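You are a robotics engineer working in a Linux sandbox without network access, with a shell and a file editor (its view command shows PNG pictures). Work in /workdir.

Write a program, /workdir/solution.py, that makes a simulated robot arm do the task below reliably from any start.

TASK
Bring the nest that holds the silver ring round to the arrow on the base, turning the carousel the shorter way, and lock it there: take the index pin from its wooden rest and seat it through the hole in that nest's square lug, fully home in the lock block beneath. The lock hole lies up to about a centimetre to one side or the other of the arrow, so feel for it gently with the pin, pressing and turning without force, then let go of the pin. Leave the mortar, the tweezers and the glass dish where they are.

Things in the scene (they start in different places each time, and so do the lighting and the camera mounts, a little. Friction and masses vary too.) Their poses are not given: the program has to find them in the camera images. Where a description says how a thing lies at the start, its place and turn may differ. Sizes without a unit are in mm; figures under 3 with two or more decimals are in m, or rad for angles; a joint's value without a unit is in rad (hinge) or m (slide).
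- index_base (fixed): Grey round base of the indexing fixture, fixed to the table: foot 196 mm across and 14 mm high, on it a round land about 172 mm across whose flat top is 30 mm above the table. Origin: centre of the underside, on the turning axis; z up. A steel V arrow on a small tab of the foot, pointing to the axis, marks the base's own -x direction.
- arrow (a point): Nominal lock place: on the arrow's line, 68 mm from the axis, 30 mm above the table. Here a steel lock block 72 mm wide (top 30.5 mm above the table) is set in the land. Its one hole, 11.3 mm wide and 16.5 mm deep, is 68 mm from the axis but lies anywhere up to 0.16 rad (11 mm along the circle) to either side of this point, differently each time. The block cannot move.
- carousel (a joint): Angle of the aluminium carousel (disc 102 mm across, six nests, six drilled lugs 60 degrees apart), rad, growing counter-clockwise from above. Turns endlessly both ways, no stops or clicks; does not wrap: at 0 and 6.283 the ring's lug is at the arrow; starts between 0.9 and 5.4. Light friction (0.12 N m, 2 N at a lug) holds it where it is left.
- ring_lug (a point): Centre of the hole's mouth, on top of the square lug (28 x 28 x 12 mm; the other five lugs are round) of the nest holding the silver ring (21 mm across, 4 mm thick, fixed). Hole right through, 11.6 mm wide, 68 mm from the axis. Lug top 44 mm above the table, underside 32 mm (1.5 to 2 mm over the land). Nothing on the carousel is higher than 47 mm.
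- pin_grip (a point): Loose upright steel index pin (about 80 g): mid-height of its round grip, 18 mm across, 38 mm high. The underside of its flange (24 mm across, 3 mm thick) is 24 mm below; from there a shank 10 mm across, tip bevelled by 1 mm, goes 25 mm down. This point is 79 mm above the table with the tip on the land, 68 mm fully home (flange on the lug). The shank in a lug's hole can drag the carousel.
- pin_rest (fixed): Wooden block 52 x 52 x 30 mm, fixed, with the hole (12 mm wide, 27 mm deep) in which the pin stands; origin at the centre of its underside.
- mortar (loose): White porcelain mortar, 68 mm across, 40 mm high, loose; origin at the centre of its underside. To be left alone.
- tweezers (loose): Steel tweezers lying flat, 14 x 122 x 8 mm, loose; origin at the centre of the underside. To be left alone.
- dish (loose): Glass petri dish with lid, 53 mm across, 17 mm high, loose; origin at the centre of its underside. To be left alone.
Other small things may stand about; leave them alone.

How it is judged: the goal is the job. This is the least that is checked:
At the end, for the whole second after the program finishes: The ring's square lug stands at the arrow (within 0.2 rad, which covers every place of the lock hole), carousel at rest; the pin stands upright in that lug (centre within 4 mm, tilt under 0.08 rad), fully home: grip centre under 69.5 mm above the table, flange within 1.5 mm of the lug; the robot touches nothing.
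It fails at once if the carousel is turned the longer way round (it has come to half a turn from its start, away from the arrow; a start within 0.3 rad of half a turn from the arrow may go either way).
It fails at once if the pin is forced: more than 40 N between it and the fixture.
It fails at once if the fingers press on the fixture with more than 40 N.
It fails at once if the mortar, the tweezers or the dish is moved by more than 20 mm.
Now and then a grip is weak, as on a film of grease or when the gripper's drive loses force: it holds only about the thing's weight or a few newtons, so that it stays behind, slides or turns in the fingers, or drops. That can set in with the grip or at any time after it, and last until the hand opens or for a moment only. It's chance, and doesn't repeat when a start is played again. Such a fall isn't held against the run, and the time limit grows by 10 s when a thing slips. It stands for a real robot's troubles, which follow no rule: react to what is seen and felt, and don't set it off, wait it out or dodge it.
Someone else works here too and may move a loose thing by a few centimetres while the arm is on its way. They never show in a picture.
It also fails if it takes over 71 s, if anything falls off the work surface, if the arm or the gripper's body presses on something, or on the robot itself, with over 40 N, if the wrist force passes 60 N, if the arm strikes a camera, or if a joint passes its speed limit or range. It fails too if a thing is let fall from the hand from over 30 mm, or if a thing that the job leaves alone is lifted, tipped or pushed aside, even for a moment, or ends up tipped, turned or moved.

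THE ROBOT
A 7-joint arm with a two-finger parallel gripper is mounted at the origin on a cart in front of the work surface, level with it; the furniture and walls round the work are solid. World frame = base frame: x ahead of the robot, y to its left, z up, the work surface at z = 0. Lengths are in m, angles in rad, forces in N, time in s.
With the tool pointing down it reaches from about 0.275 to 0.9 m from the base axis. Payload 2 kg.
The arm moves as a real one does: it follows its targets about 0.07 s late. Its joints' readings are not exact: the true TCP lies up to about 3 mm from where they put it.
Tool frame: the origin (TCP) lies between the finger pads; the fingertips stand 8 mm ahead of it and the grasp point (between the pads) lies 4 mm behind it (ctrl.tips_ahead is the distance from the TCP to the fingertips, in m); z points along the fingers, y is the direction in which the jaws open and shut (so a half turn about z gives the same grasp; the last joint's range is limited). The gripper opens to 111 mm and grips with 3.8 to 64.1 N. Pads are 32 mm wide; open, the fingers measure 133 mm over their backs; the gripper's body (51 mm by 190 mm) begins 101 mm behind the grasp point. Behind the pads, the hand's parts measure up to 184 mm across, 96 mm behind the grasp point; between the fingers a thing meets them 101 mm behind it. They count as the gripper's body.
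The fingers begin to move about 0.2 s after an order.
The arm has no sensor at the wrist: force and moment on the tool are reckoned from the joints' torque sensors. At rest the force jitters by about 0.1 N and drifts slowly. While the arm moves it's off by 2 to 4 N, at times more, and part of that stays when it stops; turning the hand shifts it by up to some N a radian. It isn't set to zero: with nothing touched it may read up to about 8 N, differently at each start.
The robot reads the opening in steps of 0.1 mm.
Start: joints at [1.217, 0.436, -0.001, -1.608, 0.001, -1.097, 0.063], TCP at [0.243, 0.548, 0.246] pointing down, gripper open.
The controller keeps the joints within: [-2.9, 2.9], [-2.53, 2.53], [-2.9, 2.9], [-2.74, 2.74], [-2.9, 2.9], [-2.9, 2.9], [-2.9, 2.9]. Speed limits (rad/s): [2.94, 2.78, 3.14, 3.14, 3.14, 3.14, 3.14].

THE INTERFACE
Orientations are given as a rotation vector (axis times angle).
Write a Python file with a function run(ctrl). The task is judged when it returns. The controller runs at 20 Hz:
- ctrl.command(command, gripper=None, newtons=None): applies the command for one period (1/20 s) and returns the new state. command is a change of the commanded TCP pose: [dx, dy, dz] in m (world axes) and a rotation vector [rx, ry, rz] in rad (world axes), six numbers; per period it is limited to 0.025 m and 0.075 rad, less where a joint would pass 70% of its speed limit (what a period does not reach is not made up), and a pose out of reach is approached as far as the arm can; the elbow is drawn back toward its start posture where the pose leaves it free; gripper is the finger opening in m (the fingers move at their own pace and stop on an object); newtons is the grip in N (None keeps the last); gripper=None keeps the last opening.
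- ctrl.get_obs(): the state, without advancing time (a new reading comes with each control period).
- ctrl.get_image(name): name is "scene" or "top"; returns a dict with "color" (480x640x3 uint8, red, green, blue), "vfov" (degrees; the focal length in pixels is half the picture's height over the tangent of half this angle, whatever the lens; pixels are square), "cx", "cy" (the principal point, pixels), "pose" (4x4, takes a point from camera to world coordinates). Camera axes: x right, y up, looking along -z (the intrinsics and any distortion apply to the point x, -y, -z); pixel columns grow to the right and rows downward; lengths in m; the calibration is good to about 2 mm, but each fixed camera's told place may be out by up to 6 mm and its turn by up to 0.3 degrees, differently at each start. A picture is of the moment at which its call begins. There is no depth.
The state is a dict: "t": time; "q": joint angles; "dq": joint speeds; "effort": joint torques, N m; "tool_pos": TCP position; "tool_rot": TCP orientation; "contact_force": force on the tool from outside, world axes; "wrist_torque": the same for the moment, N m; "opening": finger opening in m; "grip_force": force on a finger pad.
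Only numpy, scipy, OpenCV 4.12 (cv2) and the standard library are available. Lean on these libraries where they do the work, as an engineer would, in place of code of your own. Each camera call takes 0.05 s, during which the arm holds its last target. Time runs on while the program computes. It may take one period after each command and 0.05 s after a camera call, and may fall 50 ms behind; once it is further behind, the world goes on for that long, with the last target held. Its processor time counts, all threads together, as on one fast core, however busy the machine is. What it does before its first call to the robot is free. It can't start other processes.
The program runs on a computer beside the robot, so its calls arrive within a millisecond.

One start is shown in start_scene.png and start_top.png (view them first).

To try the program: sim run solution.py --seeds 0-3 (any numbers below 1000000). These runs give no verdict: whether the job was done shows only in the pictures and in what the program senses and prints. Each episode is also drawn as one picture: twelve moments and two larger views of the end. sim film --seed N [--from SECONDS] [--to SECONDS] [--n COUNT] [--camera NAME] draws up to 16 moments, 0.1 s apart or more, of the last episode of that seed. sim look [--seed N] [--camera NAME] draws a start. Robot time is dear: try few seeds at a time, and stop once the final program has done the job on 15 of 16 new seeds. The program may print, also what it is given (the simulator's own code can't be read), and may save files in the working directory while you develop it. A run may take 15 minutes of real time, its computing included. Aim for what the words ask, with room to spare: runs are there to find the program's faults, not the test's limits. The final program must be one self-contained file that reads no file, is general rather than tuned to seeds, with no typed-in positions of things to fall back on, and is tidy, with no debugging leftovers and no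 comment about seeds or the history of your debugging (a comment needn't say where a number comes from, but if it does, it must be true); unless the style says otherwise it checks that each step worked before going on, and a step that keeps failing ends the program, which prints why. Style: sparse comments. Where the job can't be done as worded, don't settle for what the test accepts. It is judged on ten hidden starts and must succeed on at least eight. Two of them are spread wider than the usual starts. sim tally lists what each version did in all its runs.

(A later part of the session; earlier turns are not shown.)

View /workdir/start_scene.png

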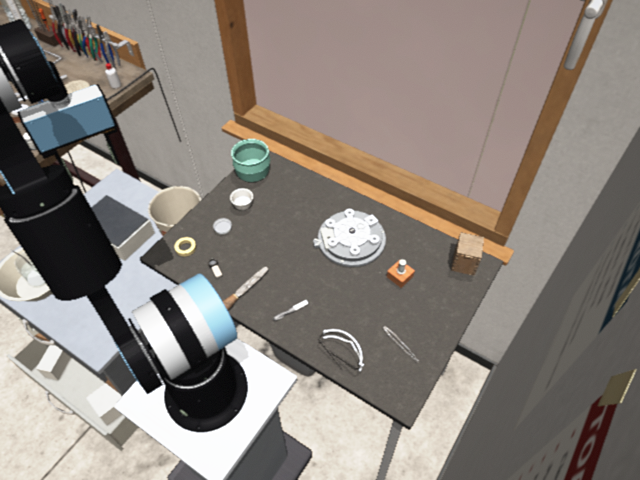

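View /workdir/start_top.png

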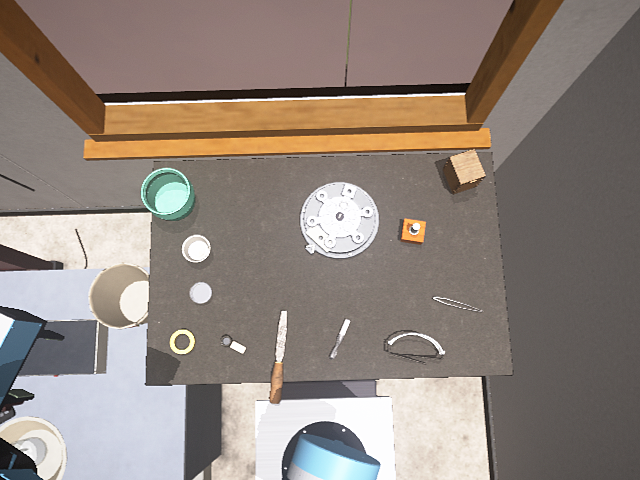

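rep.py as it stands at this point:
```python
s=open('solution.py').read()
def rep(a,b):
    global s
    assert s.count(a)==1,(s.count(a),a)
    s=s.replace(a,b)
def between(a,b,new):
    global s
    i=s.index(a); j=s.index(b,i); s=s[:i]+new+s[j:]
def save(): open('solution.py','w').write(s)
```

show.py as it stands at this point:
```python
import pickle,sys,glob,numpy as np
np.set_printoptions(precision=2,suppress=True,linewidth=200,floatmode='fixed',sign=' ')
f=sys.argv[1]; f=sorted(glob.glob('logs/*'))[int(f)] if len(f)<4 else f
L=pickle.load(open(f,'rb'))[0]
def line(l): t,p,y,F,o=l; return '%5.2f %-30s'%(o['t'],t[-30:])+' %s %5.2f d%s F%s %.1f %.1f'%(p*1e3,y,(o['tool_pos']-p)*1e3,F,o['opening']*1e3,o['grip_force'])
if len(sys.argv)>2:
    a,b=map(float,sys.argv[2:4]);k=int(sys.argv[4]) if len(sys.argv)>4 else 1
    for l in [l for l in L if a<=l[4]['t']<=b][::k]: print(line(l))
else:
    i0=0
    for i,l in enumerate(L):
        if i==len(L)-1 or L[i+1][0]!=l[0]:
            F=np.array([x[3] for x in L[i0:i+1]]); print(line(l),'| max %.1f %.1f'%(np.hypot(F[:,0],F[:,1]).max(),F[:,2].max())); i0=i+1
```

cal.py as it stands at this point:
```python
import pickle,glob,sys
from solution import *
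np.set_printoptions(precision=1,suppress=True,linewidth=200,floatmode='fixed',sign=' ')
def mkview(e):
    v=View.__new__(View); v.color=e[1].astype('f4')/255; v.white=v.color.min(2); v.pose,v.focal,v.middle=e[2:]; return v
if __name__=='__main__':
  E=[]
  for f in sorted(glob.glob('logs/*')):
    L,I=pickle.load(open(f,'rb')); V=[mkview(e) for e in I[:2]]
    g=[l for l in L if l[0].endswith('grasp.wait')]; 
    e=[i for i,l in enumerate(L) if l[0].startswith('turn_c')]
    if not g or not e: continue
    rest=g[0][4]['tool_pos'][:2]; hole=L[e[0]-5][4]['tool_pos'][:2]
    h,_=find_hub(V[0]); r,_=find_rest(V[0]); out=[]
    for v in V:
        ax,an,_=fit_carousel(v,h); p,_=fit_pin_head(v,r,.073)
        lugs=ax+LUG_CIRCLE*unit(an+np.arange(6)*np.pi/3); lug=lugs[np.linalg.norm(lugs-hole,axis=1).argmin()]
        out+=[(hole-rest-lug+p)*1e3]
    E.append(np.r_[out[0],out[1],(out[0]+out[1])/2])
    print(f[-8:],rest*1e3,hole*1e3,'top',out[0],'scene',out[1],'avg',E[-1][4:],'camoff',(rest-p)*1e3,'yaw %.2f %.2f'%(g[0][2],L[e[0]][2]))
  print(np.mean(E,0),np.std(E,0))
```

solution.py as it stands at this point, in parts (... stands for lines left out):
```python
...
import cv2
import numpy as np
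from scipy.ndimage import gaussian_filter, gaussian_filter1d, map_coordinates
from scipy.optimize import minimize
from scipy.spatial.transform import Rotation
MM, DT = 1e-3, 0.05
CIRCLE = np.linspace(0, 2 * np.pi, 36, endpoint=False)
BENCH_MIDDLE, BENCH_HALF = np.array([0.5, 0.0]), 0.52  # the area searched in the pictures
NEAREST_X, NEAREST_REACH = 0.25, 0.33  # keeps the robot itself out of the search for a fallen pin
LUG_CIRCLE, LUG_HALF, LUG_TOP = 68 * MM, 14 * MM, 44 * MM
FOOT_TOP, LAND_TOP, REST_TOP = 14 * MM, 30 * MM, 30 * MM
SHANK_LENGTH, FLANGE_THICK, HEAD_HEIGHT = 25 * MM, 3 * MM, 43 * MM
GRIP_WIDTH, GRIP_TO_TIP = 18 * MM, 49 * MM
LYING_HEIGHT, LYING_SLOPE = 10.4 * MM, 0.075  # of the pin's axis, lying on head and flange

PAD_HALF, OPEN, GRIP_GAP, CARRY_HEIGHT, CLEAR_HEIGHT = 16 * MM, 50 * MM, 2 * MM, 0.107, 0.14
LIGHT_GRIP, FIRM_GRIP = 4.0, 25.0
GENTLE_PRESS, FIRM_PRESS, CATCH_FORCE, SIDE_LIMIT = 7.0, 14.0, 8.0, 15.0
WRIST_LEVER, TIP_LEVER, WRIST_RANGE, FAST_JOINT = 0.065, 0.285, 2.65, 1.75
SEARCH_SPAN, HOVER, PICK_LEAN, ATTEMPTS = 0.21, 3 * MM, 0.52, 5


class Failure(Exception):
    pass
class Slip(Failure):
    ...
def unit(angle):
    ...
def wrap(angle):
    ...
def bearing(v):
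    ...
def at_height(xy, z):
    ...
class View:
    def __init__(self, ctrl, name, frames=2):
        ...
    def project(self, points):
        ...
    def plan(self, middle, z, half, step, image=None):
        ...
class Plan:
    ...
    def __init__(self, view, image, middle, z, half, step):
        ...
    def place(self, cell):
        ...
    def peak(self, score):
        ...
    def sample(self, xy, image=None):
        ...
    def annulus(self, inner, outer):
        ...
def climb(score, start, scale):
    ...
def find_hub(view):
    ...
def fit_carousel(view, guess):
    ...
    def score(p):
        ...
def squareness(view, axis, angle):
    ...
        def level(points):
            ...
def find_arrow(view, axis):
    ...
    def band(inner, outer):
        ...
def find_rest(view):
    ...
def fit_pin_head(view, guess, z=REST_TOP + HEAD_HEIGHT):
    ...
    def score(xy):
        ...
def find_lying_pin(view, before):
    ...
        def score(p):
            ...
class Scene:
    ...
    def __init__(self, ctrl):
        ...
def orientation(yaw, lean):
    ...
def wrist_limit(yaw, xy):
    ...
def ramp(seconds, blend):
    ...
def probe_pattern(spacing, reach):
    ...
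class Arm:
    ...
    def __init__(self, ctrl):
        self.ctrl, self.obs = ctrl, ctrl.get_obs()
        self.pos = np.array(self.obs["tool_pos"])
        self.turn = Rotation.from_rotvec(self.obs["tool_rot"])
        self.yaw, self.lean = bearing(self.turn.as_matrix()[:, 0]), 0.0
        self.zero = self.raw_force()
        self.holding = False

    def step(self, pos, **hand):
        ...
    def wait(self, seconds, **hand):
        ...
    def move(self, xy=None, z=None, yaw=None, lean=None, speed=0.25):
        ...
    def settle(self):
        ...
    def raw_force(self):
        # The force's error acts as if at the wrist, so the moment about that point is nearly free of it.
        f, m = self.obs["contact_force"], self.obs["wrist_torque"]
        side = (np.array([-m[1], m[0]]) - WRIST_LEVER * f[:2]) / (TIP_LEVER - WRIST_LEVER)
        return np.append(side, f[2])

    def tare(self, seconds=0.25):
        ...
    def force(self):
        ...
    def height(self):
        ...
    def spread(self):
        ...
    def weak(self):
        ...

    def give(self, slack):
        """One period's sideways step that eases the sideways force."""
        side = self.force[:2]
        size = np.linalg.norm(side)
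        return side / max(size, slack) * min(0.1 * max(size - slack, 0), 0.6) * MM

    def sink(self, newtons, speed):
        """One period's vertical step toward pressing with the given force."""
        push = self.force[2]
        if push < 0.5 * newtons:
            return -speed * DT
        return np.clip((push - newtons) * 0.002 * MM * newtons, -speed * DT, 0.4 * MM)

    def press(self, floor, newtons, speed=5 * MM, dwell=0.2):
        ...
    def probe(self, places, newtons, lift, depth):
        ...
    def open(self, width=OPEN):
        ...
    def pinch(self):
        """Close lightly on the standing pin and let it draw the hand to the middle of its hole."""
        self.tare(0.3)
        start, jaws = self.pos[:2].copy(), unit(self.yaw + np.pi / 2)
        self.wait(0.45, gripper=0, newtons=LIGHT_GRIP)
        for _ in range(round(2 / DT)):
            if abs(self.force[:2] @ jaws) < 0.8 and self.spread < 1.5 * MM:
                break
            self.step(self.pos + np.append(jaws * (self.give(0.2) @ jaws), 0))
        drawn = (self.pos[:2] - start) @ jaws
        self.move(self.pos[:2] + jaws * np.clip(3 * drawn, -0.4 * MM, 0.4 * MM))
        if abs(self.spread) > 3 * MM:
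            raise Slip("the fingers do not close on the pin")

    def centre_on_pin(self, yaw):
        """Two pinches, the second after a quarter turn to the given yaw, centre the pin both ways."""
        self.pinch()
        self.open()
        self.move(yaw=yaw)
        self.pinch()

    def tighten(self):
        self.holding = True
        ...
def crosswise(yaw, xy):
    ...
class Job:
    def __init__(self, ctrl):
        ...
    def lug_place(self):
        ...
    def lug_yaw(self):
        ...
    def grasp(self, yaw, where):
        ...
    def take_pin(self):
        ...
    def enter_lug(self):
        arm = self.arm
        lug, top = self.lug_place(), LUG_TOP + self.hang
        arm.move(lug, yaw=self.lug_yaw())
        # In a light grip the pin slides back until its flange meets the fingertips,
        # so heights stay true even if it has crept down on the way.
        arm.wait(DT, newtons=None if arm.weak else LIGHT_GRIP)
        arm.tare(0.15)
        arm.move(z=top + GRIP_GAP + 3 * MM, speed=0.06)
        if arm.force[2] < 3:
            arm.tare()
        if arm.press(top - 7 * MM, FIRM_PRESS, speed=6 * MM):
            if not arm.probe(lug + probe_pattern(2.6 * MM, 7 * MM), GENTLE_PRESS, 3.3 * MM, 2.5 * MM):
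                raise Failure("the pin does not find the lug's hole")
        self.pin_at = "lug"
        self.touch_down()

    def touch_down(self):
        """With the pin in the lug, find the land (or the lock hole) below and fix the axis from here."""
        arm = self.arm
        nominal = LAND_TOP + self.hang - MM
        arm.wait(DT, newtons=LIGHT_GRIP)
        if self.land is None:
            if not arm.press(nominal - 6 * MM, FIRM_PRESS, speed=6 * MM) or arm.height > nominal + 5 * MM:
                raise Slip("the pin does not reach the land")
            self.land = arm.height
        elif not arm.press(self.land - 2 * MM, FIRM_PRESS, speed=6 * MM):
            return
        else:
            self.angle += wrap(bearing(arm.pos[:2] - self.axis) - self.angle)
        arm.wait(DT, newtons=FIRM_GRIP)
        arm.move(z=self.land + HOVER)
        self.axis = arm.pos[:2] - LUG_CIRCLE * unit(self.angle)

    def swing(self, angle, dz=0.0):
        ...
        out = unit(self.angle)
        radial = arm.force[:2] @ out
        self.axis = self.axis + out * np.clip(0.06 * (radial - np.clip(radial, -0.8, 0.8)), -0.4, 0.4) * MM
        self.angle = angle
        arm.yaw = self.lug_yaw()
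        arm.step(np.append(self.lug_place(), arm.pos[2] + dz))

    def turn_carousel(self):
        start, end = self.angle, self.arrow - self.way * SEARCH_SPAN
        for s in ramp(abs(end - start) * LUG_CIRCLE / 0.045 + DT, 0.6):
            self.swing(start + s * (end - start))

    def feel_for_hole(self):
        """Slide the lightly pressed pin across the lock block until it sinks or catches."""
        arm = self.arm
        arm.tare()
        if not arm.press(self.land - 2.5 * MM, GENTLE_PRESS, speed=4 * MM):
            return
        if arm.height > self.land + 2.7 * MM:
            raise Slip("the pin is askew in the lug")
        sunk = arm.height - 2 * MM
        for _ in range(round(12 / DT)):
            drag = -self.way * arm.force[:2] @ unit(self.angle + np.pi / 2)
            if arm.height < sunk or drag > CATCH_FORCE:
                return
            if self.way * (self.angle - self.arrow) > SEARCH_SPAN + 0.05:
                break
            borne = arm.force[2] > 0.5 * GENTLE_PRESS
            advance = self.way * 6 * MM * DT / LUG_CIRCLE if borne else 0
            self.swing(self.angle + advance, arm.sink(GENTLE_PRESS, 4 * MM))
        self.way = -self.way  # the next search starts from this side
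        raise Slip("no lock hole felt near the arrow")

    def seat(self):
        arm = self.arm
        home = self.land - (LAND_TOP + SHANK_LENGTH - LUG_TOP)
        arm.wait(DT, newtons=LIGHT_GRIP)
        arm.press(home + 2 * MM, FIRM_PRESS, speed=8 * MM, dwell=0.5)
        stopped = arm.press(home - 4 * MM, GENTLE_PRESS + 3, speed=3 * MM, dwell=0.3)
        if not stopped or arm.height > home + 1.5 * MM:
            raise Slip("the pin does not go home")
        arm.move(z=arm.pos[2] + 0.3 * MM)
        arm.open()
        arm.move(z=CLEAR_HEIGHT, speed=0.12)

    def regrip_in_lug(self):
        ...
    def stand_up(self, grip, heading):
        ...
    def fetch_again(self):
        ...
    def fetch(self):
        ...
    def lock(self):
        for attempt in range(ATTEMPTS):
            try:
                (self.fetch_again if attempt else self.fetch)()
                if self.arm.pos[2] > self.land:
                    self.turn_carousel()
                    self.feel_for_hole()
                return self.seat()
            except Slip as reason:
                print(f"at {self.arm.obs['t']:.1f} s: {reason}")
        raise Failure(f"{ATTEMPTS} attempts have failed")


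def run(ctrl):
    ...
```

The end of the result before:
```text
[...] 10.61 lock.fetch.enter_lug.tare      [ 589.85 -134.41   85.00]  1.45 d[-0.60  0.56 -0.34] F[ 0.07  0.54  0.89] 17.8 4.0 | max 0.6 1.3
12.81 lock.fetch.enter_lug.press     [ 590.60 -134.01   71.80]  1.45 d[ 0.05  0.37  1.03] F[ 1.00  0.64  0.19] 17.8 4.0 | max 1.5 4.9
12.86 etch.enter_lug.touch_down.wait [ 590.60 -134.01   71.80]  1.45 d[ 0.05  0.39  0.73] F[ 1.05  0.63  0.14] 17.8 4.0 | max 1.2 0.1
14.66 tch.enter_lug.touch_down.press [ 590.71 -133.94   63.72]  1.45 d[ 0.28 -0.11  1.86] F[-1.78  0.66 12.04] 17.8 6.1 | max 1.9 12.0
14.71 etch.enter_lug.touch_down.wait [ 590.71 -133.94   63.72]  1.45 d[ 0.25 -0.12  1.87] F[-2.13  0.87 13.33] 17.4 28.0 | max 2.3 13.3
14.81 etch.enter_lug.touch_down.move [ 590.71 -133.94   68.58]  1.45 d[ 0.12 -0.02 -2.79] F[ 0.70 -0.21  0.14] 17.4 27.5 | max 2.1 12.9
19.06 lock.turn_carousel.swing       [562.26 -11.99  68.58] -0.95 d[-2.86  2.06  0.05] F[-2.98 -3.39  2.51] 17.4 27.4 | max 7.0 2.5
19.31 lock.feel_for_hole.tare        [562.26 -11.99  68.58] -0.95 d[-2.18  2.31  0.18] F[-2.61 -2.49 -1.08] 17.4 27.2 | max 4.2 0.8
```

```bash
cd /workdir; cat > bias.py <<'E'
import pickle,glob,numpy as np
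def raw(o): f,m=o['contact_force'],o['wrist_torque']; s=(np.array([-m[1],m[0]])-.065*f[:2])/.22; return s[0]+1j*s[1]
for f in sorted(glob.glob('logs/*')):
  L,_=pickle.load(open(f,'rb'))
  T=[L[i] for i in range(len(L)-1) if L[i][0].endswith('pinch.tare') and not L[i+1][0].endswith('tare')][:2]
  if len(T)<2: continue
  h=(raw(T[1][4])-raw(T[0][4]))/(np.exp(1j*T[1][2])-np.exp(1j*T[0][2])); b=raw(T[1][4])-h*np.exp(1j*T[1][2])
  res=lambda l:raw(l[4])-b-h*np.exp(1j*l[2])
  print(f[-8:],'h %.1f'%abs(h),'resid at start %.1f (uncorrected %.1f), at end %.1f (%.1f)'%(abs(res(L[0])),abs(raw(L[0][4])-raw(T[1][4])),abs(res(L[-1])),abs(raw(L[-1][4])-raw(T[1][4]))))
E
python3 bias.py
python3 - <<'E'
from rep import *
rep('''        self.zero = self.raw_force()
        self.holding''','''        self.hand_bias = 0j  # the part of the sideways error that turns with the hand
        self.zero = self.raw_force()
        self.holding''')
rep('''        return np.append(side, f[2])
''','''        bias = self.hand_bias * np.exp(1j * self.yaw)
        return np.append(side - [bias.real, bias.imag], f[2])
''')
rep('''        self.tare(0.3)
        start, jaws''','''        start, jaws''')
rep('''        self.pinch()
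        self.open()
        self.move(yaw=yaw)
        self.pinch()
''','''        self.tare(0.3)
        first_yaw, first_zero = self.yaw, self.zero
        self.pinch()
        self.open()
        self.move(yaw=yaw)
        self.tare(0.3)
        self.hand_bias += complex(*(self.zero - first_zero)[:2]) / (np.exp(1j * yaw) - np.exp(1j * first_yaw))
        self.tare(0.15)
        self.pinch()
''')
save()
E
cat > drag.py <<'E'
import pickle,glob,numpy as np,sys
for f in sorted(glob.glob('logs/*'))[-int(sys.argv[1]):]:
  L,_=pickle.load(open(f,'rb')); D=[l for l in L if 'turn_carousel' in l[0]]; S=[l for l in L if l[0].endswith('hole.swing')]
  rt=lambda D:np.array([(l[3][0]+1j*l[3][1])*np.exp(-1j*l[2]) for l in D])
  a=rt(D);b=rt(S) if S else np.zeros(1)
  n=sum(1 for i in range(len(L)-1) if L[i][0].endswith('probe.tare') and not L[i+1][0].endswith('tare'))
  print(f[-23:],'drag radial max %.1f tang max %.1f | sweep radial %.1f tang %.1f Fz max %.1f| probes %d | Fz max %.1f'%(abs(a.real).max(),abs(a.imag).max(),abs(b.real).max(),abs(b.imag).max(),max([l[3][2] for l in S]+[0]),n,max(l[3][2] for l in L)))
E
cat solution.py hook.py > dev.py; sim run dev.py --seeds 0,10,16-19 | grep -v "drawn\|printed"; python3 drag.py 7
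```

```text
7651.pkl h 0.0 resid at start 0.3 (uncorrected 0.2), at end 0.1 (0.0)
3831.pkl h 1.0 resid at start 1.4 (uncorrected 2.1), at end 1.4 (2.8)
2997.pkl h 0.5 resid at start 0.2 (uncorrected 0.9), at end 0.1 (1.0)
2159.pkl h 3.7 resid at start 0.5 (uncorrected 7.7), at end 1.1 (5.9)
2179.pkl h 1.4 resid at start 0.5 (uncorrected 1.5), at end 0.7 (2.5)
3842.pkl h 0.8 resid at start 0.6 (uncorrected 1.8), at end 0.5 (0.8)
7595.pkl h 0.8 resid at start 0.5 (uncorrected 1.1), at end 0.6 (1.6)
6708.pkl h 0.5 resid at start 0.1 (uncorrected 0.9), at end 23.1 (23.8)
2369.pkl h 1.1 resid at start 0.4 (uncorrected 1.3), at end 2.0 (0.4)
2675.pkl h 1.0 resid at start 1.4 (uncorrected 2.4), at end 0.9 (2.8)
5004.pkl h 0.2 resid at start 0.4 (uncorrected 0.1), at end 0.8 (0.7)
4632.pkl h 1.3 resid at start 1.1 (uncorrected 1.8), at end 1.3 (3.2)
8167.pkl h 0.8 resid at start 0.6 (uncorrected 1.9), at end 0.6 (1.2)
8701.pkl h 1.5 resid at start 0.5 (uncorrected 1.5), at end 1.2 (1.3)
2760.pkl h 2.7 resid at start 1.1 (uncorrected 4.2), at end 1.4 (4.0)
0430.pkl h 0.2 resid at start 0.5 (uncorrected 0.1), at end 0.7 (0.3)
4229.pkl h 1.4 resid at start 0.4 (uncorrected 1.4), at end 0.7 (2.5)
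2871.pkl h 1.6 resid at start 1.3 (uncorrected 2.6), at end 0.7 (1.3)
1727.pkl h 0.5 resid at start 0.3 (uncorrected 0.2), at end 0.1 (0.5)
8506.pkl h 1.1 resid at start 0.4 (uncorrected 1.8), at end 0.1 (2.1)
9051.pkl h 1.6 resid at start 1.6 (uncorrected 1.7), at end 4.9 (2.3)
9957.pkl h 1.8 resid at start 1.2 (uncorrected 1.8), at end 1.3 (1.5)
0928.pkl h 2.5 resid at start 0.2 (uncorrected 0.7), at end 0.2 (3.0)
9027.pkl h 3.3 resid at start 0.1 (uncorrected 1.0), at end 0.6 (5.7)
seed 0: ran (44.23 s, 0.38 s of it while the program computed)
  peaks (forces smoothed over 0.04 s; joint_speed as a share of its limit): {'wrist_N': 12.64, 'joint_speed': 0.36}
    at 28.9 s: the pin does not go home
    the carousel is locked
    logs/1799226795490836473.pkl
seed 10: ran (28.11 s, 0.41 s of it while the program computed)
  peaks (forces smoothed over 0.04 s; joint_speed as a share of its limit): {'wrist_N': 11.96, 'joint_speed': 0.34}
    the carousel is locked
    logs/1799226760022475771.pkl
seed 16: ran (28.27 s, 0.47 s of it while the program computed)
  peaks (forces smoothed over 0.04 s; joint_speed as a share of its limit): {'wrist_N': 12.45, 'joint_speed': 0.36}
    the carousel is locked
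    logs/1799226771773625912.pkl
seed 17: ran (33.77 s, 0.22 s of it while the program computed)
  peaks (forces smoothed over 0.04 s; joint_speed as a share of its limit): {'wrist_N': 12.64, 'joint_speed': 0.37}
    the carousel is locked
    logs/1799226775871652961.pkl
seed 18: ran (27.72 s, 0.47 s of it while the program computed)
  peaks (forces smoothed over 0.04 s; joint_speed as a share of its limit): {'wrist_N': 15.28, 'joint_speed': 0.34}
    the carousel is locked
    logs/1799226816894044507.pkl
seed 19: ran (36.3 s, 0.2 s of it while the program computed)
  peaks (forces smoothed over 0.04 s; joint_speed as a share of its limit): {'wrist_N': 16.75, 'joint_speed': 0.35}
    the carousel is locked
    logs/1799226840518766044.pkl
6 run
1799226663574409027.pkl drag radial max 3.0 tang max 6.6 | sweep radial 1.0 tang 3.6 Fz max 6.7| probes 0 | Fz max 16.8
1799226760022475771.pkl drag radial max 2.2 tang max 1.4 | sweep radial 1.9 tang 5.3 Fz max 9.3| probes 0 | Fz max 13.9
1799226771773625912.pkl drag radial max 2.3 tang max 3.4 | sweep radial 1.0 tang 4.9 Fz max 8.9| probes 0 | Fz max 13.9
1799226775871652961.pkl drag radial max 1.7 tang max 2.6 | sweep radial 2.5 tang 5.9 Fz max 6.9| probes 5 | Fz max 12.8
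1799226795490836473.pkl drag radial max 2.1 tang max 2.4 | sweep radial 2.0 tang 8.2 Fz max 8.9| probes 3 | Fz max 13.5
1799226816894044507.pkl drag radial max 1.0 tang max 2.1 | sweep radial 1.4 tang 5.5 Fz max 12.8| probes 0 | Fz max 16.2
1799226840518766044.pkl drag radial max 3.0 tang max 2.1 | sweep radial 1.5 tang 3.3 Fz max 10.7| probes 4 | Fz max 18.0
```

```bash
cd /workdir; python3 show.py logs/1799226795490836473.pkl 22.5 29 4| cut -c1-130;  python3 show.py logs/1799226795490836473.pkl | awk '$1>28' | cut -c1-150; python3 show.py logs/1799226795490836473.pkl 36 42 6| cut -c1-130
```

```text
22.52 lock.turn_carousel.swing       [555.90 -13.40  68.55] -0.89 d[-3.23 -0.92  1.27] F[-1.85  0.47  1.50] 17.4 28.2
22.73 lock.turn_carousel.swing       [558.77 -10.92  68.55] -0.95 d[-2.21 -0.06  1.14] F[-2.03  0.22  0.61] 17.4 28.2
22.93 lock.feel_for_hole.tare        [559.02 -10.67  68.55] -0.95 d[-0.39  1.26  0.37] F[-2.06  0.96  0.14] 17.4 28.1
23.12 lock.feel_for_hole.tare        [559.02 -10.67  68.55] -0.95 d[-0.26  0.84  0.65] F[-2.08  1.92 -1.47] 17.4 28.0
23.32 lock.feel_for_hole.press       [559.02 -10.67  67.90] -0.95 d[-0.21  0.63  1.02] F[-1.15  0.67  3.79] 17.4 28.1
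23.52 lock.feel_for_hole.press       [558.94 -10.62  67.74] -0.95 d[-0.02  0.51  0.80] F[-1.31  0.87  4.39] 17.4 28.1
23.73 lock.feel_for_hole.press       [558.85 -10.56  67.59] -0.95 d[ 0.16  0.48  0.80] F[-1.34  0.81  4.36] 17.4 28.1
23.93 lock.feel_for_hole.press       [558.77 -10.51  67.45] -0.95 d[ 0.24  0.42  0.77] F[-1.31  0.76  4.23] 17.4 28.1
24.12 lock.feel_for_hole.press       [558.70 -10.48  67.29] -0.95 d[ 0.28  0.38  0.77] F[-1.24  0.66  3.97] 17.4 28.1
24.32 lock.feel_for_hole.press       [558.69 -10.47  67.13] -0.95 d[ 0.27  0.37  0.77] F[-1.15  0.47  4.13] 17.4 28.1
24.52 lock.feel_for_hole.press       [558.69 -10.47  66.97] -0.95 d[ 0.27  0.37  0.76] F[-1.05  0.46  4.15] 17.4 28.1
24.73 lock.feel_for_hole.press       [558.69 -10.47  66.81] -0.95 d[ 0.27  0.38  0.76] F[-1.03  0.40  4.15] 17.4 28.1
24.93 lock.feel_for_hole.press       [558.69 -10.47  66.65] -0.95 d[ 0.27  0.38  0.76] F[-1.06  0.40  4.07] 17.4 28.1
25.12 lock.feel_for_hole.press       [558.69 -10.47  66.48] -0.95 d[ 0.27  0.39  0.77] F[-0.99  0.32  4.06] 17.4 28.1
25.32 lock.feel_for_hole.press       [558.69 -10.47  66.30] -0.95 d[ 0.26  0.39  0.77] F[-0.98  0.27  3.88] 17.4 28.1
25.52 lock.feel_for_hole.press       [558.69 -10.47  66.13] -0.95 d[ 0.26  0.39  0.77] F[-0.93  0.21  3.98] 17.4 28.1
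25.73 lock.feel_for_hole.press       [558.69 -10.47  65.96] -0.95 d[ 0.26  0.40  0.76] F[-0.80  0.19  4.10] 17.4 28.1
25.93 lock.feel_for_hole.press       [558.69 -10.47  65.80] -0.95 d[ 0.25  0.40  0.76] F[-0.83  0.16  4.22] 17.4 28.1
26.12 lock.feel_for_hole.press       [558.69 -10.47  65.64] -0.95 d[ 0.25  0.40  0.76] F[-0.75  0.11  4.18] 17.4 28.1
26.32 lock.feel_for_hole.press       [558.69 -10.47  65.48] -0.95 d[ 0.25  0.40  0.76] F[-0.74  0.01  4.05] 17.4 28.1
26.52 lock.feel_for_hole.press       [558.69 -10.47  65.33] -0.95 d[ 0.26  0.39  0.81] F[-0.94 -0.01  5.31] 17.4 28.1
26.73 lock.feel_for_hole.swing       [559.27 -10.49  65.26] -0.96 d[-0.31  0.41  0.86] F[-1.32 -0.13  6.14] 17.4 28.2
26.93 lock.feel_for_hole.swing       [560.23  -9.77  65.28] -0.97 d[-1.06 -0.20  0.84] F[-2.11 -0.54  4.89] 17.4 28.1
27.12 lock.feel_for_hole.swing       [560.48  -9.61  64.65] -0.98 d[-0.10  0.59  1.45] F[-1.57 -0.50  5.25] 17.4 28.1
27.32 lock.feel_for_hole.swing       [561.41  -8.85  64.69] -0.99 d[-0.76 -0.17  1.26] F[-3.47 -0.22  8.84] 17.4 28.2
27.52 lock.feel_for_hole.swing       [562.31  -8.02  64.77] -1.01 d[-0.64 -0.32  1.15] F[-2.50  0.56  6.90] 17.4 28.0
27.73 lock.feel_for_hole.swing       [563.21  -7.20  64.69] -1.03 d[-0.06 -0.20  1.07] F[-2.01  1.07  4.38] 17.4 27.9
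27.93 lock.feel_for_hole.swing       [564.12  -6.38  64.55] -1.05 d[-0.62 -0.70  0.91] F[-2.88  0.20  4.82] 17.4 27.9
28.12 lock.feel_for_hole.swing       [565.09  -5.66  64.44] -1.07 d[-1.33 -1.11  0.83] F[-3.84 -0.72  5.51] 17.4 27.9
28.32 lock.feel_for_hole.swing       [566.10  -5.01  64.36] -1.08 d[-2.12 -1.52  0.75] F[-4.94 -1.44  6.56] 17.4 27.8
28.52 lock.feel_for_hole.swing       [567.15  -4.42  64.36] -1.10 d[-2.96 -1.90  0.68] F[-5.84 -2.24  7.50] 17.4 27.7
28.73 lock.feel_for_hole.swing       [568.23  -3.89  64.40] -1.12 d[-3.83 -2.24  0.59] F[-6.82 -2.84  8.32] 17.4 27.6
28.93 lock.seat.press                [568.67  -3.75  64.04] -1.13 d[-0.41 -1.34  1.20] F[-1.61 -2.40  3.51] 20.6 5.0
28.82 lock.feel_for_hole.swing       [568.77  -3.63  64.44] -1.13 d[-4.27 -2.40  0.53] F[-7.61 -3.01  8.48] 17.4 27.5 | max 8.2 8.9
28.88 lock.seat.wait                 [568.77  -3.63  64.44] -1.13 d[-1.96 -2.03  0.65] F[-1.66 -2.03  2.48] 19.5 5.1 | max 2.6 2.5
28.93 lock.seat.press                [568.67  -3.75  64.04] -1.13 d[-0.41 -1.34  1.20] F[-1.61 -2.40  3.51] 20.6 5.0 | max 2.9 3.5
29.27 lock.fetch_again.open.wait     [568.67  -3.75  64.04] -1.13 d[ 2.44  0.48  0.37] F[ 1.99 -1.29  2.05] 45.4 0.0 | max 6.9 8.8
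29.38 lock.fetch_again.move          [568.27  -5.09  64.04] -1.13 d[ 2.69  1.74  0.52] F[ 2.01 -1.30  2.03] 49.4 0.0 | max 2.4 2.3
31.18 fetch_again.regrip_in_lug.move [568.27  -5.09  80.55]  0.44 d[ 0.82 -0.04  0.85] F[ 2.38 -1.35  2.71] 50.0 0.0 | max 3.1 4.0
31.43 fetch_again.regrip_in_lug.tare [568.27  -5.09  80.55]  0.44 d[ 0.31  0.39  1.45] F[ 2.48 -1.45  2.14] 50.0 0.0 | max 2.9 2.4
32.58 etch_again.regrip_in_lug.press [568.27  -5.09  66.75]  0.44 d[ 0.23  0.42  1.43] F[-0.19  0.08  0.77] 50.0 0.0 | max 0.5 1.3
32.88 n_lug.grasp.centre_on_pin.tare [568.27  -5.09  66.75]  0.44 d[ 0.38  0.44  0.81] F[-0.52  0.10  1.12] 50.0 0.0 | max 0.5 1.3
33.33 grasp.centre_on_pin.pinch.wait [568.27  -5.09  66.75]  0.44 d[ 0.42  0.49  0.70] F[-0.24  0.15  0.25] 17.8 4.0 | max 0.4 0.4
33.42 grasp.centre_on_pin.pinch.move [568.27  -5.09  66.75]  0.44 d[ 0.42  0.49  0.71] F[-0.10  0.17  0.01] 17.8 4.0 | max 0.2 0.0
33.77 .grasp.centre_on_pin.open.wait [568.27  -5.09  66.75]  0.44 d[ 0.22  0.35  0.71] F[-0.07  0.07 -0.13] 44.8 0.0 | max 0.3 0.0
35.33 n_lug.grasp.centre_on_pin.move [568.27  -5.09  66.75] -1.13 d[ 0.14  0.77  0.17] F[-0.08  0.15 -1.11] 50.0 0.0 | max 1.2 0.8
35.77 n_lug.grasp.centre_on_pin.tare [568.27  -5.09  66.75] -1.13 d[ 0.30  0.15  0.86] F[-0.08  0.09 -0.21] 50.0 0.0 | max 0.2 -0.2
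36.23 grasp.centre_on_pin.pinch.wait [568.27  -5.09  66.75] -1.13 d[-0.41  0.17  0.63] F[-0.87 -0.61  0.75] 19.4 3.8 | max 1.9 2.0
36.73 _lug.grasp.centre_on_pin.pinch [567.43  -5.48  66.75] -1.13 d[ 0.36  0.53  0.68] F[-0.68 -0.39 -0.29] 19.4 3.8 | max 1.3 1.0
36.83 grasp.centre_on_pin.pinch.move [567.07  -5.65  66.75] -1.13 d[ 0.65  0.63  0.69] F[-0.43 -0.23 -0.02] 19.4 3.8 | max 0.7 -0.0
37.08 grip_in_lug.grasp.tighten.wait [567.07  -5.65  66.75] -1.13 d[-0.07  0.32  0.70] F[-1.33 -0.67  0.57] 18.3 23.8 | max 1.5 1.6
37.12 .regrip_in_lug.touch_down.wait [567.07  -5.65  66.75] -1.13 d[-0.03  0.32  0.70] F[-1.46 -0.69  1.13] 19.0 4.0 | max 1.6 1.1
38.42 regrip_in_lug.touch_down.press [565.63  -6.39  62.02] -1.13 d[ 0.38  0.02  1.51] F[-1.94 -1.40  8.50] 18.5 4.1 | max 2.6 8.7
38.48 lock.seat.wait                 [565.63  -6.39  62.02] -1.13 d[ 0.33 -0.01  1.35] F[-1.85 -1.31  8.08] 18.5 4.1 | max 2.3 8.1
41.38 lock.seat.press                [563.90  -7.28  54.14] -1.13 d[ 0.48 -0.03  1.35] F[-1.75 -0.57  7.97] 17.9 4.0 | max 2.5 8.6
41.48 lock.seat.move                 [563.90  -7.28  54.44] -1.13 d[ 0.47 -0.03  1.05] F[-1.72 -0.56  7.07] 17.9 4.0 | max 1.8 8.4
41.83 lock.seat.open.wait            [563.90  -7.28  54.44] -1.13 d[ 1.47  1.13  0.79] F[ 0.39  0.67  0.95] 44.8 0.0 | max 2.1 6.9
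42.92 lock.seat.move                 [563.90  -7.28 140.00] -1.13 d[ 0.81  0.27  1.70] F[ 0.40  0.38  0.72] 50.0 0.0 | max 0.8 1.3
36.02 grasp.centre_on_pin.pinch.wait [568.27  -5.09  66.75] -1.13 d[ 0.21  0.41  0.69] F[ 0.02 -0.05  0.46] 43.7 0.0
36.33 _lug.grasp.centre_on_pin.pinch [568.10  -5.17  66.75] -1.13 d[-0.20  0.31  0.61] F[-1.11 -0.67  0.92] 19.5 3.9
36.62 _lug.grasp.centre_on_pin.pinch [567.56  -5.42  66.75] -1.13 d[ 0.28  0.50  0.67] F[-0.79 -0.42 -0.12] 19.5 3.8
36.92 grip_in_lug.grasp.tighten.wait [567.07  -5.65  66.75] -1.13 d[-0.08  0.31  0.69] F[-0.96 -0.39  0.14] 18.3 23.8
37.23 regrip_in_lug.touch_down.press [566.95  -5.71  66.15] -1.13 d[ 0.12  0.34  1.21] F[-1.77 -0.68  3.77] 19.0 4.1
37.52 regrip_in_lug.touch_down.press [566.57  -5.86  64.89] -1.13 d[ 0.41  0.09  1.49] F[-2.15 -1.00  8.47] 18.9 4.2
37.83 regrip_in_lug.touch_down.press [566.26  -6.02  63.93] -1.13 d[ 0.49  0.08  1.52] F[-2.02 -1.14  8.18] 18.9 4.2
38.12 regrip_in_lug.touch_down.press [565.94  -6.19  62.99] -1.13 d[ 0.46  0.04  1.52] F[-2.19 -1.22  8.35] 18.8 4.2
38.42 regrip_in_lug.touch_down.press [565.63  -6.39  62.02] -1.13 d[ 0.38  0.02  1.51] F[-1.94 -1.40  8.50] 18.5 4.1
38.73 lock.seat.press                [565.39  -6.55  61.22] -1.13 d[ 0.36  0.02  1.51] F[-1.93 -1.24  8.12] 18.4 4.1
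39.02 lock.seat.press                [565.11  -6.73  60.20] -1.13 d[ 0.31 -0.00  1.50] F[-1.97 -1.21  8.00] 18.3 4.1
39.33 lock.seat.press                [564.85  -6.88  59.18] -1.13 d[ 0.31 -0.01  1.48] F[-2.02 -1.06  7.87] 18.2 4.1
39.62 lock.seat.press                [564.60  -7.00  58.17] -1.13 d[ 0.34 -0.02  1.48] F[-1.92 -0.84  7.97] 18.2 4.1
39.92 lock.seat.press                [564.45  -7.07  57.17] -1.13 d[ 0.33 -0.04  1.48] F[-1.83 -0.80  8.27] 18.1 4.0
40.23 lock.seat.press                [564.29  -7.14  56.16] -1.13 d[ 0.39 -0.03  1.58] F[-1.86 -0.87  7.79] 18.1 4.0
40.52 lock.seat.press                [564.13  -7.20  55.14] -1.13 d[ 0.45 -0.02  1.74] F[-1.96 -0.74  8.00] 17.9 4.0
40.83 lock.seat.press                [564.00  -7.25  54.53] -1.13 d[ 0.50 -0.02  1.63] F[-1.87 -0.55  7.81] 17.9 4.0
41.12 lock.seat.press                [563.92  -7.27  54.31] -1.13 d[ 0.48 -0.03  1.31] F[-1.70 -0.54  8.15] 17.9 4.0
41.42 lock.seat.move                 [563.90  -7.28  54.29] -1.13 d[ 0.48 -0.03  1.17] F[-1.77 -0.53  8.38] 17.9 4.0
41.73 lock.seat.open.wait            [563.90  -7.28  54.44] -1.13 d[ 1.07  0.30  0.97] F[ 0.40  0.79  0.94] 23.7 0.0
```

```bash
cd /workdir; python3 - <<'E'
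from rep import *
rep('''    def sink(self''','''    def ease(self):
        for _ in range(round(1 / DT)):
            self.step(self.pos + np.append(self.give(0.5), 0))
            if np.linalg.norm(self.force[:2]) < 1.2:
                return

    def sink(self''')
rep('''        arm.tare()
        if not arm.press(self.land - 2.5 * MM''','''        arm.wait(0.2)
        arm.ease()
        side_zero = arm.zero[:2]
        arm.tare(0.15)
        arm.zero[:2] = side_zero  # the lug may still bear on the pin
        if not arm.press(self.land - 2.5 * MM''')
rep('''        sunk = arm.height - 2 * MM
''','''        self.axis = arm.pos[:2] - LUG_CIRCLE * unit(self.angle)
        sunk = arm.height - 2 * MM
''')
rep("7.0, 14.0, 8.0, 15.0","7.0, 14.0, 10.0, 16.0")
rep('''        arm.wait(DT, newtons=LIGHT_GRIP)
        arm.press(home + 2 * MM''','''        arm.ease()
        arm.wait(DT, newtons=LIGHT_GRIP)
        arm.press(home + 2 * MM''')
rep("GENTLE_PRESS + 3, speed=3 * MM","FIRM_PRESS, speed=3 * MM")
rep('''            if not arm.probe(lug + probe_pattern(2.6 * MM, 7 * MM), GENTLE_PRESS, 3.3 * MM, 2.5 * MM):''','''            arm.wait(DT, newtons=FIRM_GRIP)
            if not arm.probe(lug + probe_pattern(2.6 * MM, 7 * MM), GENTLE_PRESS, 3.3 * MM, 2.5 * MM):''')
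save()
E
cat solution.py hook.py > dev.py; sim run dev.py --seeds 0,4,17,19,20,21 | grep -v "drawn\|printed"; python3 drag.py 6
```

```text
seed 0: ran (33.44 s, 0.49 s of it while the program computed)
  peaks (forces smoothed over 0.04 s; joint_speed as a share of its limit): {'wrist_N': 17.0, 'joint_speed': 0.35}
    the carousel is locked
    logs/1799227008460342610.pkl
seed 4: ran (33.07 s, 0.22 s of it while the program computed)
  peaks (forces smoothed over 0.04 s; joint_speed as a share of its limit): {'wrist_N': 15.03, 'joint_speed': 0.35}
    the carousel is locked
    logs/1799227006178236161.pkl
seed 17: ran (34.18 s, 0.28 s of it while the program computed)
  peaks (forces smoothed over 0.04 s; joint_speed as a share of its limit): {'wrist_N': 14.11, 'joint_speed': 0.37}
    the carousel is locked
    logs/1799227008160121463.pkl
seed 19: ran (38.57 s, 0.27 s of it while the program computed)
  peaks (forces smoothed over 0.04 s; joint_speed as a share of its limit): {'wrist_N': 16.92, 'joint_speed': 0.35}
    the carousel is locked
    logs/1799227011395394999.pkl
seed 20: ran (36.75 s, 0.25 s of it while the program computed)
  peaks (forces smoothed over 0.04 s; joint_speed as a share of its limit): {'wrist_N': 14.18, 'joint_speed': 0.37}
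    the carousel is locked
    logs/1799227082128114648.pkl
seed 21: ran (31.07 s, 0.27 s of it while the program computed)
  peaks (forces smoothed over 0.04 s; joint_speed as a share of its limit): {'wrist_N': 13.18, 'joint_speed': 0.34}
    the carousel is locked
    logs/1799227075149736144.pkl
6 run
1799227006178236161.pkl drag radial max 2.2 tang max 2.9 | sweep radial 1.1 tang 7.2 Fz max 10.7| probes 2 | Fz max 15.9
1799227008160121463.pkl drag radial max 2.1 tang max 1.9 | sweep radial 2.3 tang 3.5 Fz max 7.1| probes 5 | Fz max 14.3
1799227008460342610.pkl drag radial max 2.2 tang max 2.3 | sweep radial 1.4 tang 10.2 Fz max 11.2| probes 3 | Fz max 18.7
1799227011395394999.pkl drag radial max 3.1 tang max 2.2 | sweep radial 1.3 tang 6.2 Fz max 11.2| probes 4 | Fz max 17.6
1799227075149736144.pkl drag radial max 2.2 tang max 2.1 | sweep radial 1.3 tang 5.5 Fz max 9.8| probes 1 | Fz max 14.4
1799227082128114648.pkl drag radial max 1.9 tang max 2.8 | sweep radial 1.6 tang 6.6 Fz max 7.5| probes 4 | Fz max 13.4
```

```bash
cd /workdir; python3 show.py logs/1799227008460342610.pkl | awk '$1>10' | grep -v "tare" | cut -c1-150; python3 show.py logs/1799227008460342610.pkl 23.5 30 4| cut -c1-130; sed -i 's/grasp.wait/tighten.wait/; s/fit_pin_head(v,r,.073)/fit_pin_head(v,r)/; s/l\[0\].startswith(.turn_c.)/"turn_c" in l[0]/; s/g\[0\]\[4\]\[.tool_pos.\]\[:2\]/g[0][1][:2]/; s/L\[e\[0\]-5\]\[4\]\[.tool_pos.\]\[:2\]/L[e[0]-5][1][:2]/' cal.py; python3 cal.py | cut -c1-150
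```

```text
10.39 lock.fetch.enter_lug.move      [ 588.84 -134.29  107.00]  1.45 d[-1.17 -2.36 -0.13] F[-0.40 -0.08 -0.36] 17.4 24.9 | max 1.0 0.7
10.44 lock.fetch.enter_lug.wait      [ 588.84 -134.29  107.00]  1.45 d[-0.94 -1.90 -0.06] F[-0.37  0.03  0.21] 17.8 4.0 | max 0.4 0.2
11.14 lock.fetch.enter_lug.move      [ 588.84 -134.29   85.00]  1.45 d[-0.26  0.63  0.40] F[-0.07 -0.13 -0.69] 17.8 4.0 | max 0.4 1.6
13.19 lock.fetch.enter_lug.press     [ 588.84 -134.29   77.18]  1.45 d[ 0.77  0.05  1.97] F[-1.05  0.84 11.83] 17.8 5.8 | max 1.3 11.8
13.24 lock.fetch.enter_lug.wait      [ 588.84 -134.29   77.18]  1.45 d[ 0.78  0.03  1.97] F[-1.11  0.86 12.40] 17.4 27.8 | max 1.4 12.4
13.44 ock.fetch.enter_lug.probe.move [ 587.54 -136.54   80.48]  1.45 d[ 1.81  2.42 -0.32] F[ 0.17  0.36  0.20] 17.4 26.9 | max 1.4 11.4
14.29 ck.fetch.enter_lug.probe.press [ 587.54 -136.54   78.14]  1.45 d[ 0.42 -0.10  1.48] F[-0.42  1.51 11.18] 17.4 27.4 | max 1.6 11.9
14.49 ock.fetch.enter_lug.probe.move [ 590.14 -136.54   80.48]  1.45 d[-2.43  0.04 -0.13] F[-0.18 -0.11  0.00] 17.4 26.9 | max 1.6 10.7
15.19 ck.fetch.enter_lug.probe.press [ 590.14 -136.54   78.44]  1.45 d[ 0.34  0.36  1.20] F[-1.03  0.90  6.36] 17.4 27.2 | max 1.4 6.7
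15.39 ock.fetch.enter_lug.probe.move [ 591.44 -134.29   80.48]  1.45 d[-1.03 -1.40 -0.49] F[-0.00 -0.17 -0.07] 17.4 26.9 | max 1.2 6.3
16.54 ck.fetch.enter_lug.probe.press [ 591.44 -134.29   75.48]  1.45 d[ 0.31  0.28  1.08] F[ 0.04  0.35  0.42] 17.4 26.9 | max 0.4 0.6
16.59 etch.enter_lug.touch_down.wait [ 591.44 -134.29   75.48]  1.45 d[ 0.27  0.26  0.83] F[-0.01  0.37  0.34] 17.8 4.0 | max 0.4 0.3
18.79 tch.enter_lug.touch_down.press [ 591.44 -134.29   63.73]  1.45 d[ 0.37  0.10  1.82] F[-1.37  0.70 12.12] 17.8 6.1 | max 1.5 12.1
18.84 etch.enter_lug.touch_down.wait [ 591.44 -134.29   63.73]  1.45 d[ 0.38  0.08  1.83] F[-1.36  0.74 13.40] 17.3 29.9 | max 1.6 13.4
18.94 etch.enter_lug.touch_down.move [ 591.44 -134.29   68.55]  1.45 d[ 0.26  0.14 -2.78] F[ 0.69 -0.16  0.32] 17.3 28.7 | max 1.5 13.4
23.19 lock.turn_carousel.swing       [559.00 -10.70  68.55] -0.95 d[-1.02  1.04  0.31] F[-2.33  0.51  2.09] 17.4 28.2 | max 2.7 2.8
23.39 lock.feel_for_hole.wait        [559.00 -10.70  68.55] -0.95 d[-0.33  1.00  0.57] F[-2.40  1.75 -0.68] 17.4 27.9 | max 3.0 1.2
23.89 lock.feel_for_hole.ease        [557.48  -9.67  68.55] -0.95 d[ 0.87  0.08  0.93] F[-1.14  0.36 -0.05] 17.4 27.9 | max 3.2 -0.0
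25.09 lock.feel_for_hole.press       [557.48  -9.67  64.91] -0.95 d[ 0.36  0.31  1.07] F[-0.92  0.46  6.70] 17.4 28.3 | max 1.1 6.7
27.54 lock.feel_for_hole.swing       [568.85  -3.03  64.18] -1.14 d[-4.75 -1.49  0.97] F[-8.89 -5.00  4.60] 17.4 27.4 | max 10.2 11.2
28.49 lock.seat.ease                 [561.85  -6.15  64.18] -1.14 d[ 1.12  0.82  0.77] F[-1.04 -0.16 -0.25] 17.4 27.0 | max 10.7 8.6
28.54 lock.seat.wait                 [561.85  -6.15  64.18] -1.14 d[ 1.17  0.83  0.82] F[-0.88  0.04 -0.03] 17.8 5.7 | max 0.9 -0.0
30.59 lock.seat.press                [561.84  -6.15  53.59] -1.14 d[ 0.47  0.32  0.75] F[-1.85  1.42 16.23] 17.8 9.0 | max 2.7 18.7
30.69 lock.seat.move                 [561.84  -6.15  53.89] -1.14 d[ 0.46  0.32  0.50] F[-0.83  1.23 12.12] 17.8 8.6 | max 1.8 14.0
31.04 lock.seat.open.wait            [561.84  -6.15  53.89] -1.14 d[-0.05  0.46 -0.10] F[ 0.34  0.53  1.49] 44.8 0.0 | max 1.3 12.3
32.14 lock.seat.move                 [561.84  -6.15 140.00] -1.14 d[ 0.80  0.22  1.72] F[ 0.28  0.59  1.85] 50.0 0.0 | max 0.8 2.0
23.54 lock.feel_for_hole.ease        [558.39 -10.20  68.55] -0.95 d[ 0.24  0.40  0.64] F[-2.17  1.88 -0.54] 17.4 27.9
23.74 lock.feel_for_hole.ease        [557.77  -9.78  68.55] -0.95 d[ 0.67  0.10  0.84] F[-1.64  0.69 -0.38] 17.4 27.9
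23.94 lock.feel_for_hole.tare        [557.48  -9.67  68.55] -0.95 d[ 0.83  0.11  0.94] F[-1.00  0.32  0.32] 17.4 27.9
24.14 lock.feel_for_hole.press       [557.48  -9.67  68.15] -0.95 d[ 0.79  0.19  1.23] F[-0.62  0.24  0.77] 17.4 28.0
24.34 lock.feel_for_hole.press       [557.48  -9.67  67.35] -0.95 d[ 0.70  0.35  1.05] F[ 0.14  0.10  0.64] 17.4 28.0
24.54 lock.feel_for_hole.press       [557.48  -9.67  66.55] -0.95 d[ 0.44  0.39  0.97] F[ 0.07  0.22  0.78] 17.4 28.0
24.74 lock.feel_for_hole.press       [557.48  -9.67  65.75] -0.95 d[ 0.31  0.41  0.97] F[-0.03  0.40  1.01] 17.4 28.0
24.94 lock.feel_for_hole.press       [557.48  -9.67  64.95] -0.95 d[ 0.31  0.36  1.08] F[-0.56  0.48  4.92] 17.4 28.2
25.14 lock.feel_for_hole.swing       [557.72  -9.49  64.91] -0.96 d[ 0.11  0.14  1.08] F[-1.01  0.33  6.88] 17.4 28.3
25.34 lock.feel_for_hole.swing       [558.68  -8.77  64.95] -0.97 d[-0.59 -0.51  0.90] F[-3.26 -0.55 11.02] 17.4 28.5
25.54 lock.feel_for_hole.swing       [559.65  -8.07  65.15] -0.99 d[-1.46 -1.00  0.72] F[-3.78 -1.92 10.35] 17.4 28.3
25.74 lock.feel_for_hole.swing       [560.66  -7.42  65.36] -1.01 d[-2.25 -1.44  0.49] F[-3.86 -2.63 11.17] 17.4 28.3
25.94 lock.feel_for_hole.swing       [561.68  -6.79  65.57] -1.03 d[-3.04 -1.78  0.29] F[-4.49 -3.45 10.29] 17.4 28.0
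26.14 lock.feel_for_hole.swing       [562.72  -6.18  65.75] -1.04 d[-3.40 -1.87  0.11] F[-4.30 -3.45  8.82] 17.4 27.9
26.34 lock.feel_for_hole.swing       [563.76  -5.59  65.75] -1.06 d[-2.59 -1.10  0.09] F[-1.65 -1.95  1.84] 17.4 27.7
26.54 lock.feel_for_hole.swing       [563.76  -5.59  64.95] -1.06 d[-0.42  0.36  0.67] F[-3.46 -2.13  3.09] 17.4 27.7
26.74 lock.feel_for_hole.swing       [564.55  -5.16  64.61] -1.07 d[-1.06 -0.11  0.77] F[-4.53 -2.25  4.27] 17.4 27.8
26.94 lock.feel_for_hole.swing       [565.61  -4.59  64.50] -1.09 d[-2.01 -0.49  0.63] F[-5.56 -3.10  5.50] 17.4 27.8
27.14 lock.feel_for_hole.swing       [566.68  -4.05  64.41] -1.11 d[-2.94 -0.84  0.68] F[-6.70 -3.74  5.18] 17.4 27.7
27.34 lock.feel_for_hole.swing       [567.76  -3.53  64.31] -1.13 d[-3.84 -1.17  0.81] F[-7.79 -4.39  4.71] 17.4 27.5
27.54 lock.feel_for_hole.swing       [568.85  -3.03  64.18] -1.14 d[-4.75 -1.49  0.97] F[-8.89 -5.00  4.60] 17.4 27.4
27.74 lock.seat.ease                 [566.71  -4.11  64.18] -1.14 d[-2.62 -0.61  0.51] F[-7.65 -3.68  7.45] 17.4 27.5
27.94 lock.seat.ease                 [564.58  -5.09  64.18] -1.14 d[-0.92  0.10  0.51] F[-4.90 -2.09  3.36] 17.4 27.3
28.14 lock.seat.ease                 [563.13  -5.72  64.18] -1.14 d[ 0.22  0.58  0.61] F[-3.21 -1.24  1.40] 17.4 27.2
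28.34 lock.seat.ease                 [562.20  -6.06  64.18] -1.14 d[ 0.94  0.81  0.69] F[-1.94 -0.62  0.40] 17.4 27.1
28.54 lock.seat.wait                 [561.85  -6.15  64.18] -1.14 d[ 1.17  0.83  0.82] F[-0.88  0.04 -0.03] 17.8 5.7
28.74 lock.seat.press                [561.84  -6.15  62.58] -1.14 d[ 1.11  0.70  1.80] F[-0.38  0.39  0.97] 17.8 5.7
28.94 lock.seat.press                [561.84  -6.15  60.98] -1.14 d[ 1.03  0.58  2.20] F[-0.05  0.49  1.19] 17.8 5.6
29.14 lock.seat.press                [561.84  -6.15  59.38] -1.14 d[ 0.61  0.54  1.49] F[ 0.13  0.37  0.86] 17.8 5.6
29.34 lock.seat.press                [561.84  -6.15  57.78] -1.14 d[ 0.33  0.45  1.23] F[ 0.15  0.41  0.85] 17.8 5.6
29.54 lock.seat.press                [561.84  -6.15  56.18] -1.14 d[ 0.28  0.43  1.23] F[ 0.00  0.43  0.59] 17.8 5.6
29.74 lock.seat.press                [561.84  -6.15  54.83] -1.14 d[ 0.23  0.43  0.95] F[ 0.15  0.48  0.29] 17.8 5.6
29.94 lock.seat.press                [561.84  -6.15  54.23] -1.14 d[ 0.20  0.41  0.82] F[ 0.09  0.58  0.42] 17.8 5.6
4632.pkl [ 528.4 -277.3] [627.0 -16.1] top [-0.3  0.4] scene [-0.5 -0.5] avg [-0.4 -0.1] camoff [-1.2 -2.6] yaw -0.12 -0.12
8167.pkl [ 537.6 -171.4] [ 463.5   39.8] top [-0.3  0.4] scene [-0.6 -1.2] avg [-0.5 -0.4] camoff [ 3.3 -2.8] yaw -0.63 -0.63
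8701.pkl [ 501.1  373.3] [620.7 -84.4] top [ 1.3  0.6] scene [-2.1  1.1] avg [-0.4  0.8] camoff [ 7.7  3.1] yaw 2.11 2.11
2760.pkl [ 472.3  348.0] [ 556.2   77.8] top [ 1.9  1.1] scene [ 1.0 -0.7] avg [ 1.5  0.2] camoff [ 0.8  8.0] yaw -1.96 -1.96
0430.pkl [ 433.8 -343.3] [ 575.5 -129.6] top [-0.0  0.1] scene [ 0.7  0.5] avg [ 0.3  0.3] camoff [ 11.2   1.8] yaw -0.72 -0.72
4229.pkl [ 501.1  373.3] [621.9 -87.9] top [ 2.5 -2.9] scene [-0.8 -2.4] avg [ 0.8 -2.6] camoff [ 7.8  3.1] yaw 2.11 2.11
2871.pkl [ 574.4  182.2] [ 545.5    8.9] top [ 0.1  0.3] scene [-0.0 -0.3] avg [ 0.0 -0.0] camoff [ 2.6  1.3] yaw -1.51 -1.50
1727.pkl [ 595.9 -147.0] [531.2  -2.1] top [ 0.5  0.9] scene [-0.3 -0.6] avg [ 0.1  0.1] camoff [ 1.4 -6.1] yaw 1.91 1.91
8506.pkl [ 431.3  274.4] [ 558.8  217.6] top [ 0.3  0.6] scene [-0.3 -0.4] avg [-0.0  0.1] camoff [-2.8  2.9] yaw -1.06 -1.06
9051.pkl [ 468.4 -315.4] [591.5 -20.5] top [ 1.1  0.3] scene [-1.1 -0.2] avg [-0.0  0.1] camoff [ 4.9  3.8] yaw 0.18 0.18
9957.pkl [ 468.6 -315.4] [591.7 -20.4] top [ 1.1  0.3] scene [-1.1 -0.2] avg [-0.0  0.1] camoff [ 5.1  3.8] yaw 0.18 0.18
0928.pkl [ 532.8  254.1] [ 612.7  120.8] top [-0.3  0.3] scene [ 0.3 -0.1] avg [ 0.0  0.1] camoff [ 3.4 -3.2] yaw 0.92 0.92
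9027.pkl [ 492.0  304.3] [ 590.7 -133.9] top [ 0.2  0.0] scene [ 1.6  0.7] avg [ 0.9  0.4] camoff [ 3.1 -0.3] yaw 1.45 1.45
5771.pkl [ 457.9  207.1] [ 534.4 -127.7] top [ 0.2 -0.3] scene [-0.0 -0.1] avg [ 0.1 -0.2] camoff [-2.5 -1.6] yaw 1.50 1.50
5912.pkl [ 529.8  323.1] [ 529.3   55.1] top [-0.7  0.1] scene [ 0.9 -0.0] avg [ 0.1  0.0] camoff [-2.7 -0.8] yaw 2.26 2.26
2961.pkl [ 612.3 -254.0] [ 570.0   53.5] top [-2.0  2.3] scene [ 0.2  1.8] avg [-0.9  2.0] camoff [ 2.8 -3.9] yaw -2.04 -2.04
6473.pkl [ 491.1  304.4] [ 591.5 -134.3] top [ 1.9 -0.5] scene [ 3.3  0.3] avg [ 2.6 -0.1] camoff [ 2.2 -0.2] yaw 1.45 1.45
4507.pkl [ 527.1 -230.6] [ 410.0 -120.4] top [ 0.2  0.8] scene [-0.3 -0.6] avg [-0.1  0.1] camoff [ 0.3  3.6] yaw 0.48 0.48
6044.pkl [ 409.6 -334.7] [ 610.3   41.8] top [ 0.8  2.5] scene [ 1.7  2.2] avg [ 1.3  2.3] camoff [11.6 -2.1] yaw -0.88 -0.88
6161.pkl [ 501.3  373.4] [622.7 -87.8] top [ 3.1 -3.0] scene [-0.3 -2.5] avg [ 1.4 -2.7] camoff [ 8.0  3.2] yaw 2.11 2.11
1463.pkl [ 612.3 -254.0] [ 570.1   53.4] top [-1.8  2.2] scene [ 0.3  1.7] avg [-0.7  1.9] camoff [ 2.8 -3.9] yaw -2.04 -2.04
2610.pkl [ 491.0  304.4] [ 591.4 -134.3] top [ 1.9 -0.5] scene [ 3.3  0.3] avg [ 2.6 -0.1] camoff [ 2.1 -0.2] yaw 1.45 1.45
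4999.pkl [ 409.6 -334.8] [ 610.4   41.8] top [ 0.8  2.5] scene [ 1.7  2.2] avg [ 1.3  2.3] camoff [11.6 -2.1] yaw -0.88 -0.88
6144.pkl [ 459.6 -185.6] [629.7 -75.6] top [-0.7 -1.1] scene [-1.7 -3.1] avg [-1.2 -2.1] camoff [-3.7 -2.4] yaw 2.03 2.03
4648.pkl [ 484.0 -343.9] [ 657.2   83.2] top [ 2.1  1.9] scene [-1.1  3.0] avg [ 0.5  2.4] camoff [ 0.8  5.2] yaw -2.54 -2.52
[ 0.5  0.4  0.2  0.0  0.4  0.2] [ 1.2  1.3  1.3  1.4  1.0  1.3]
```

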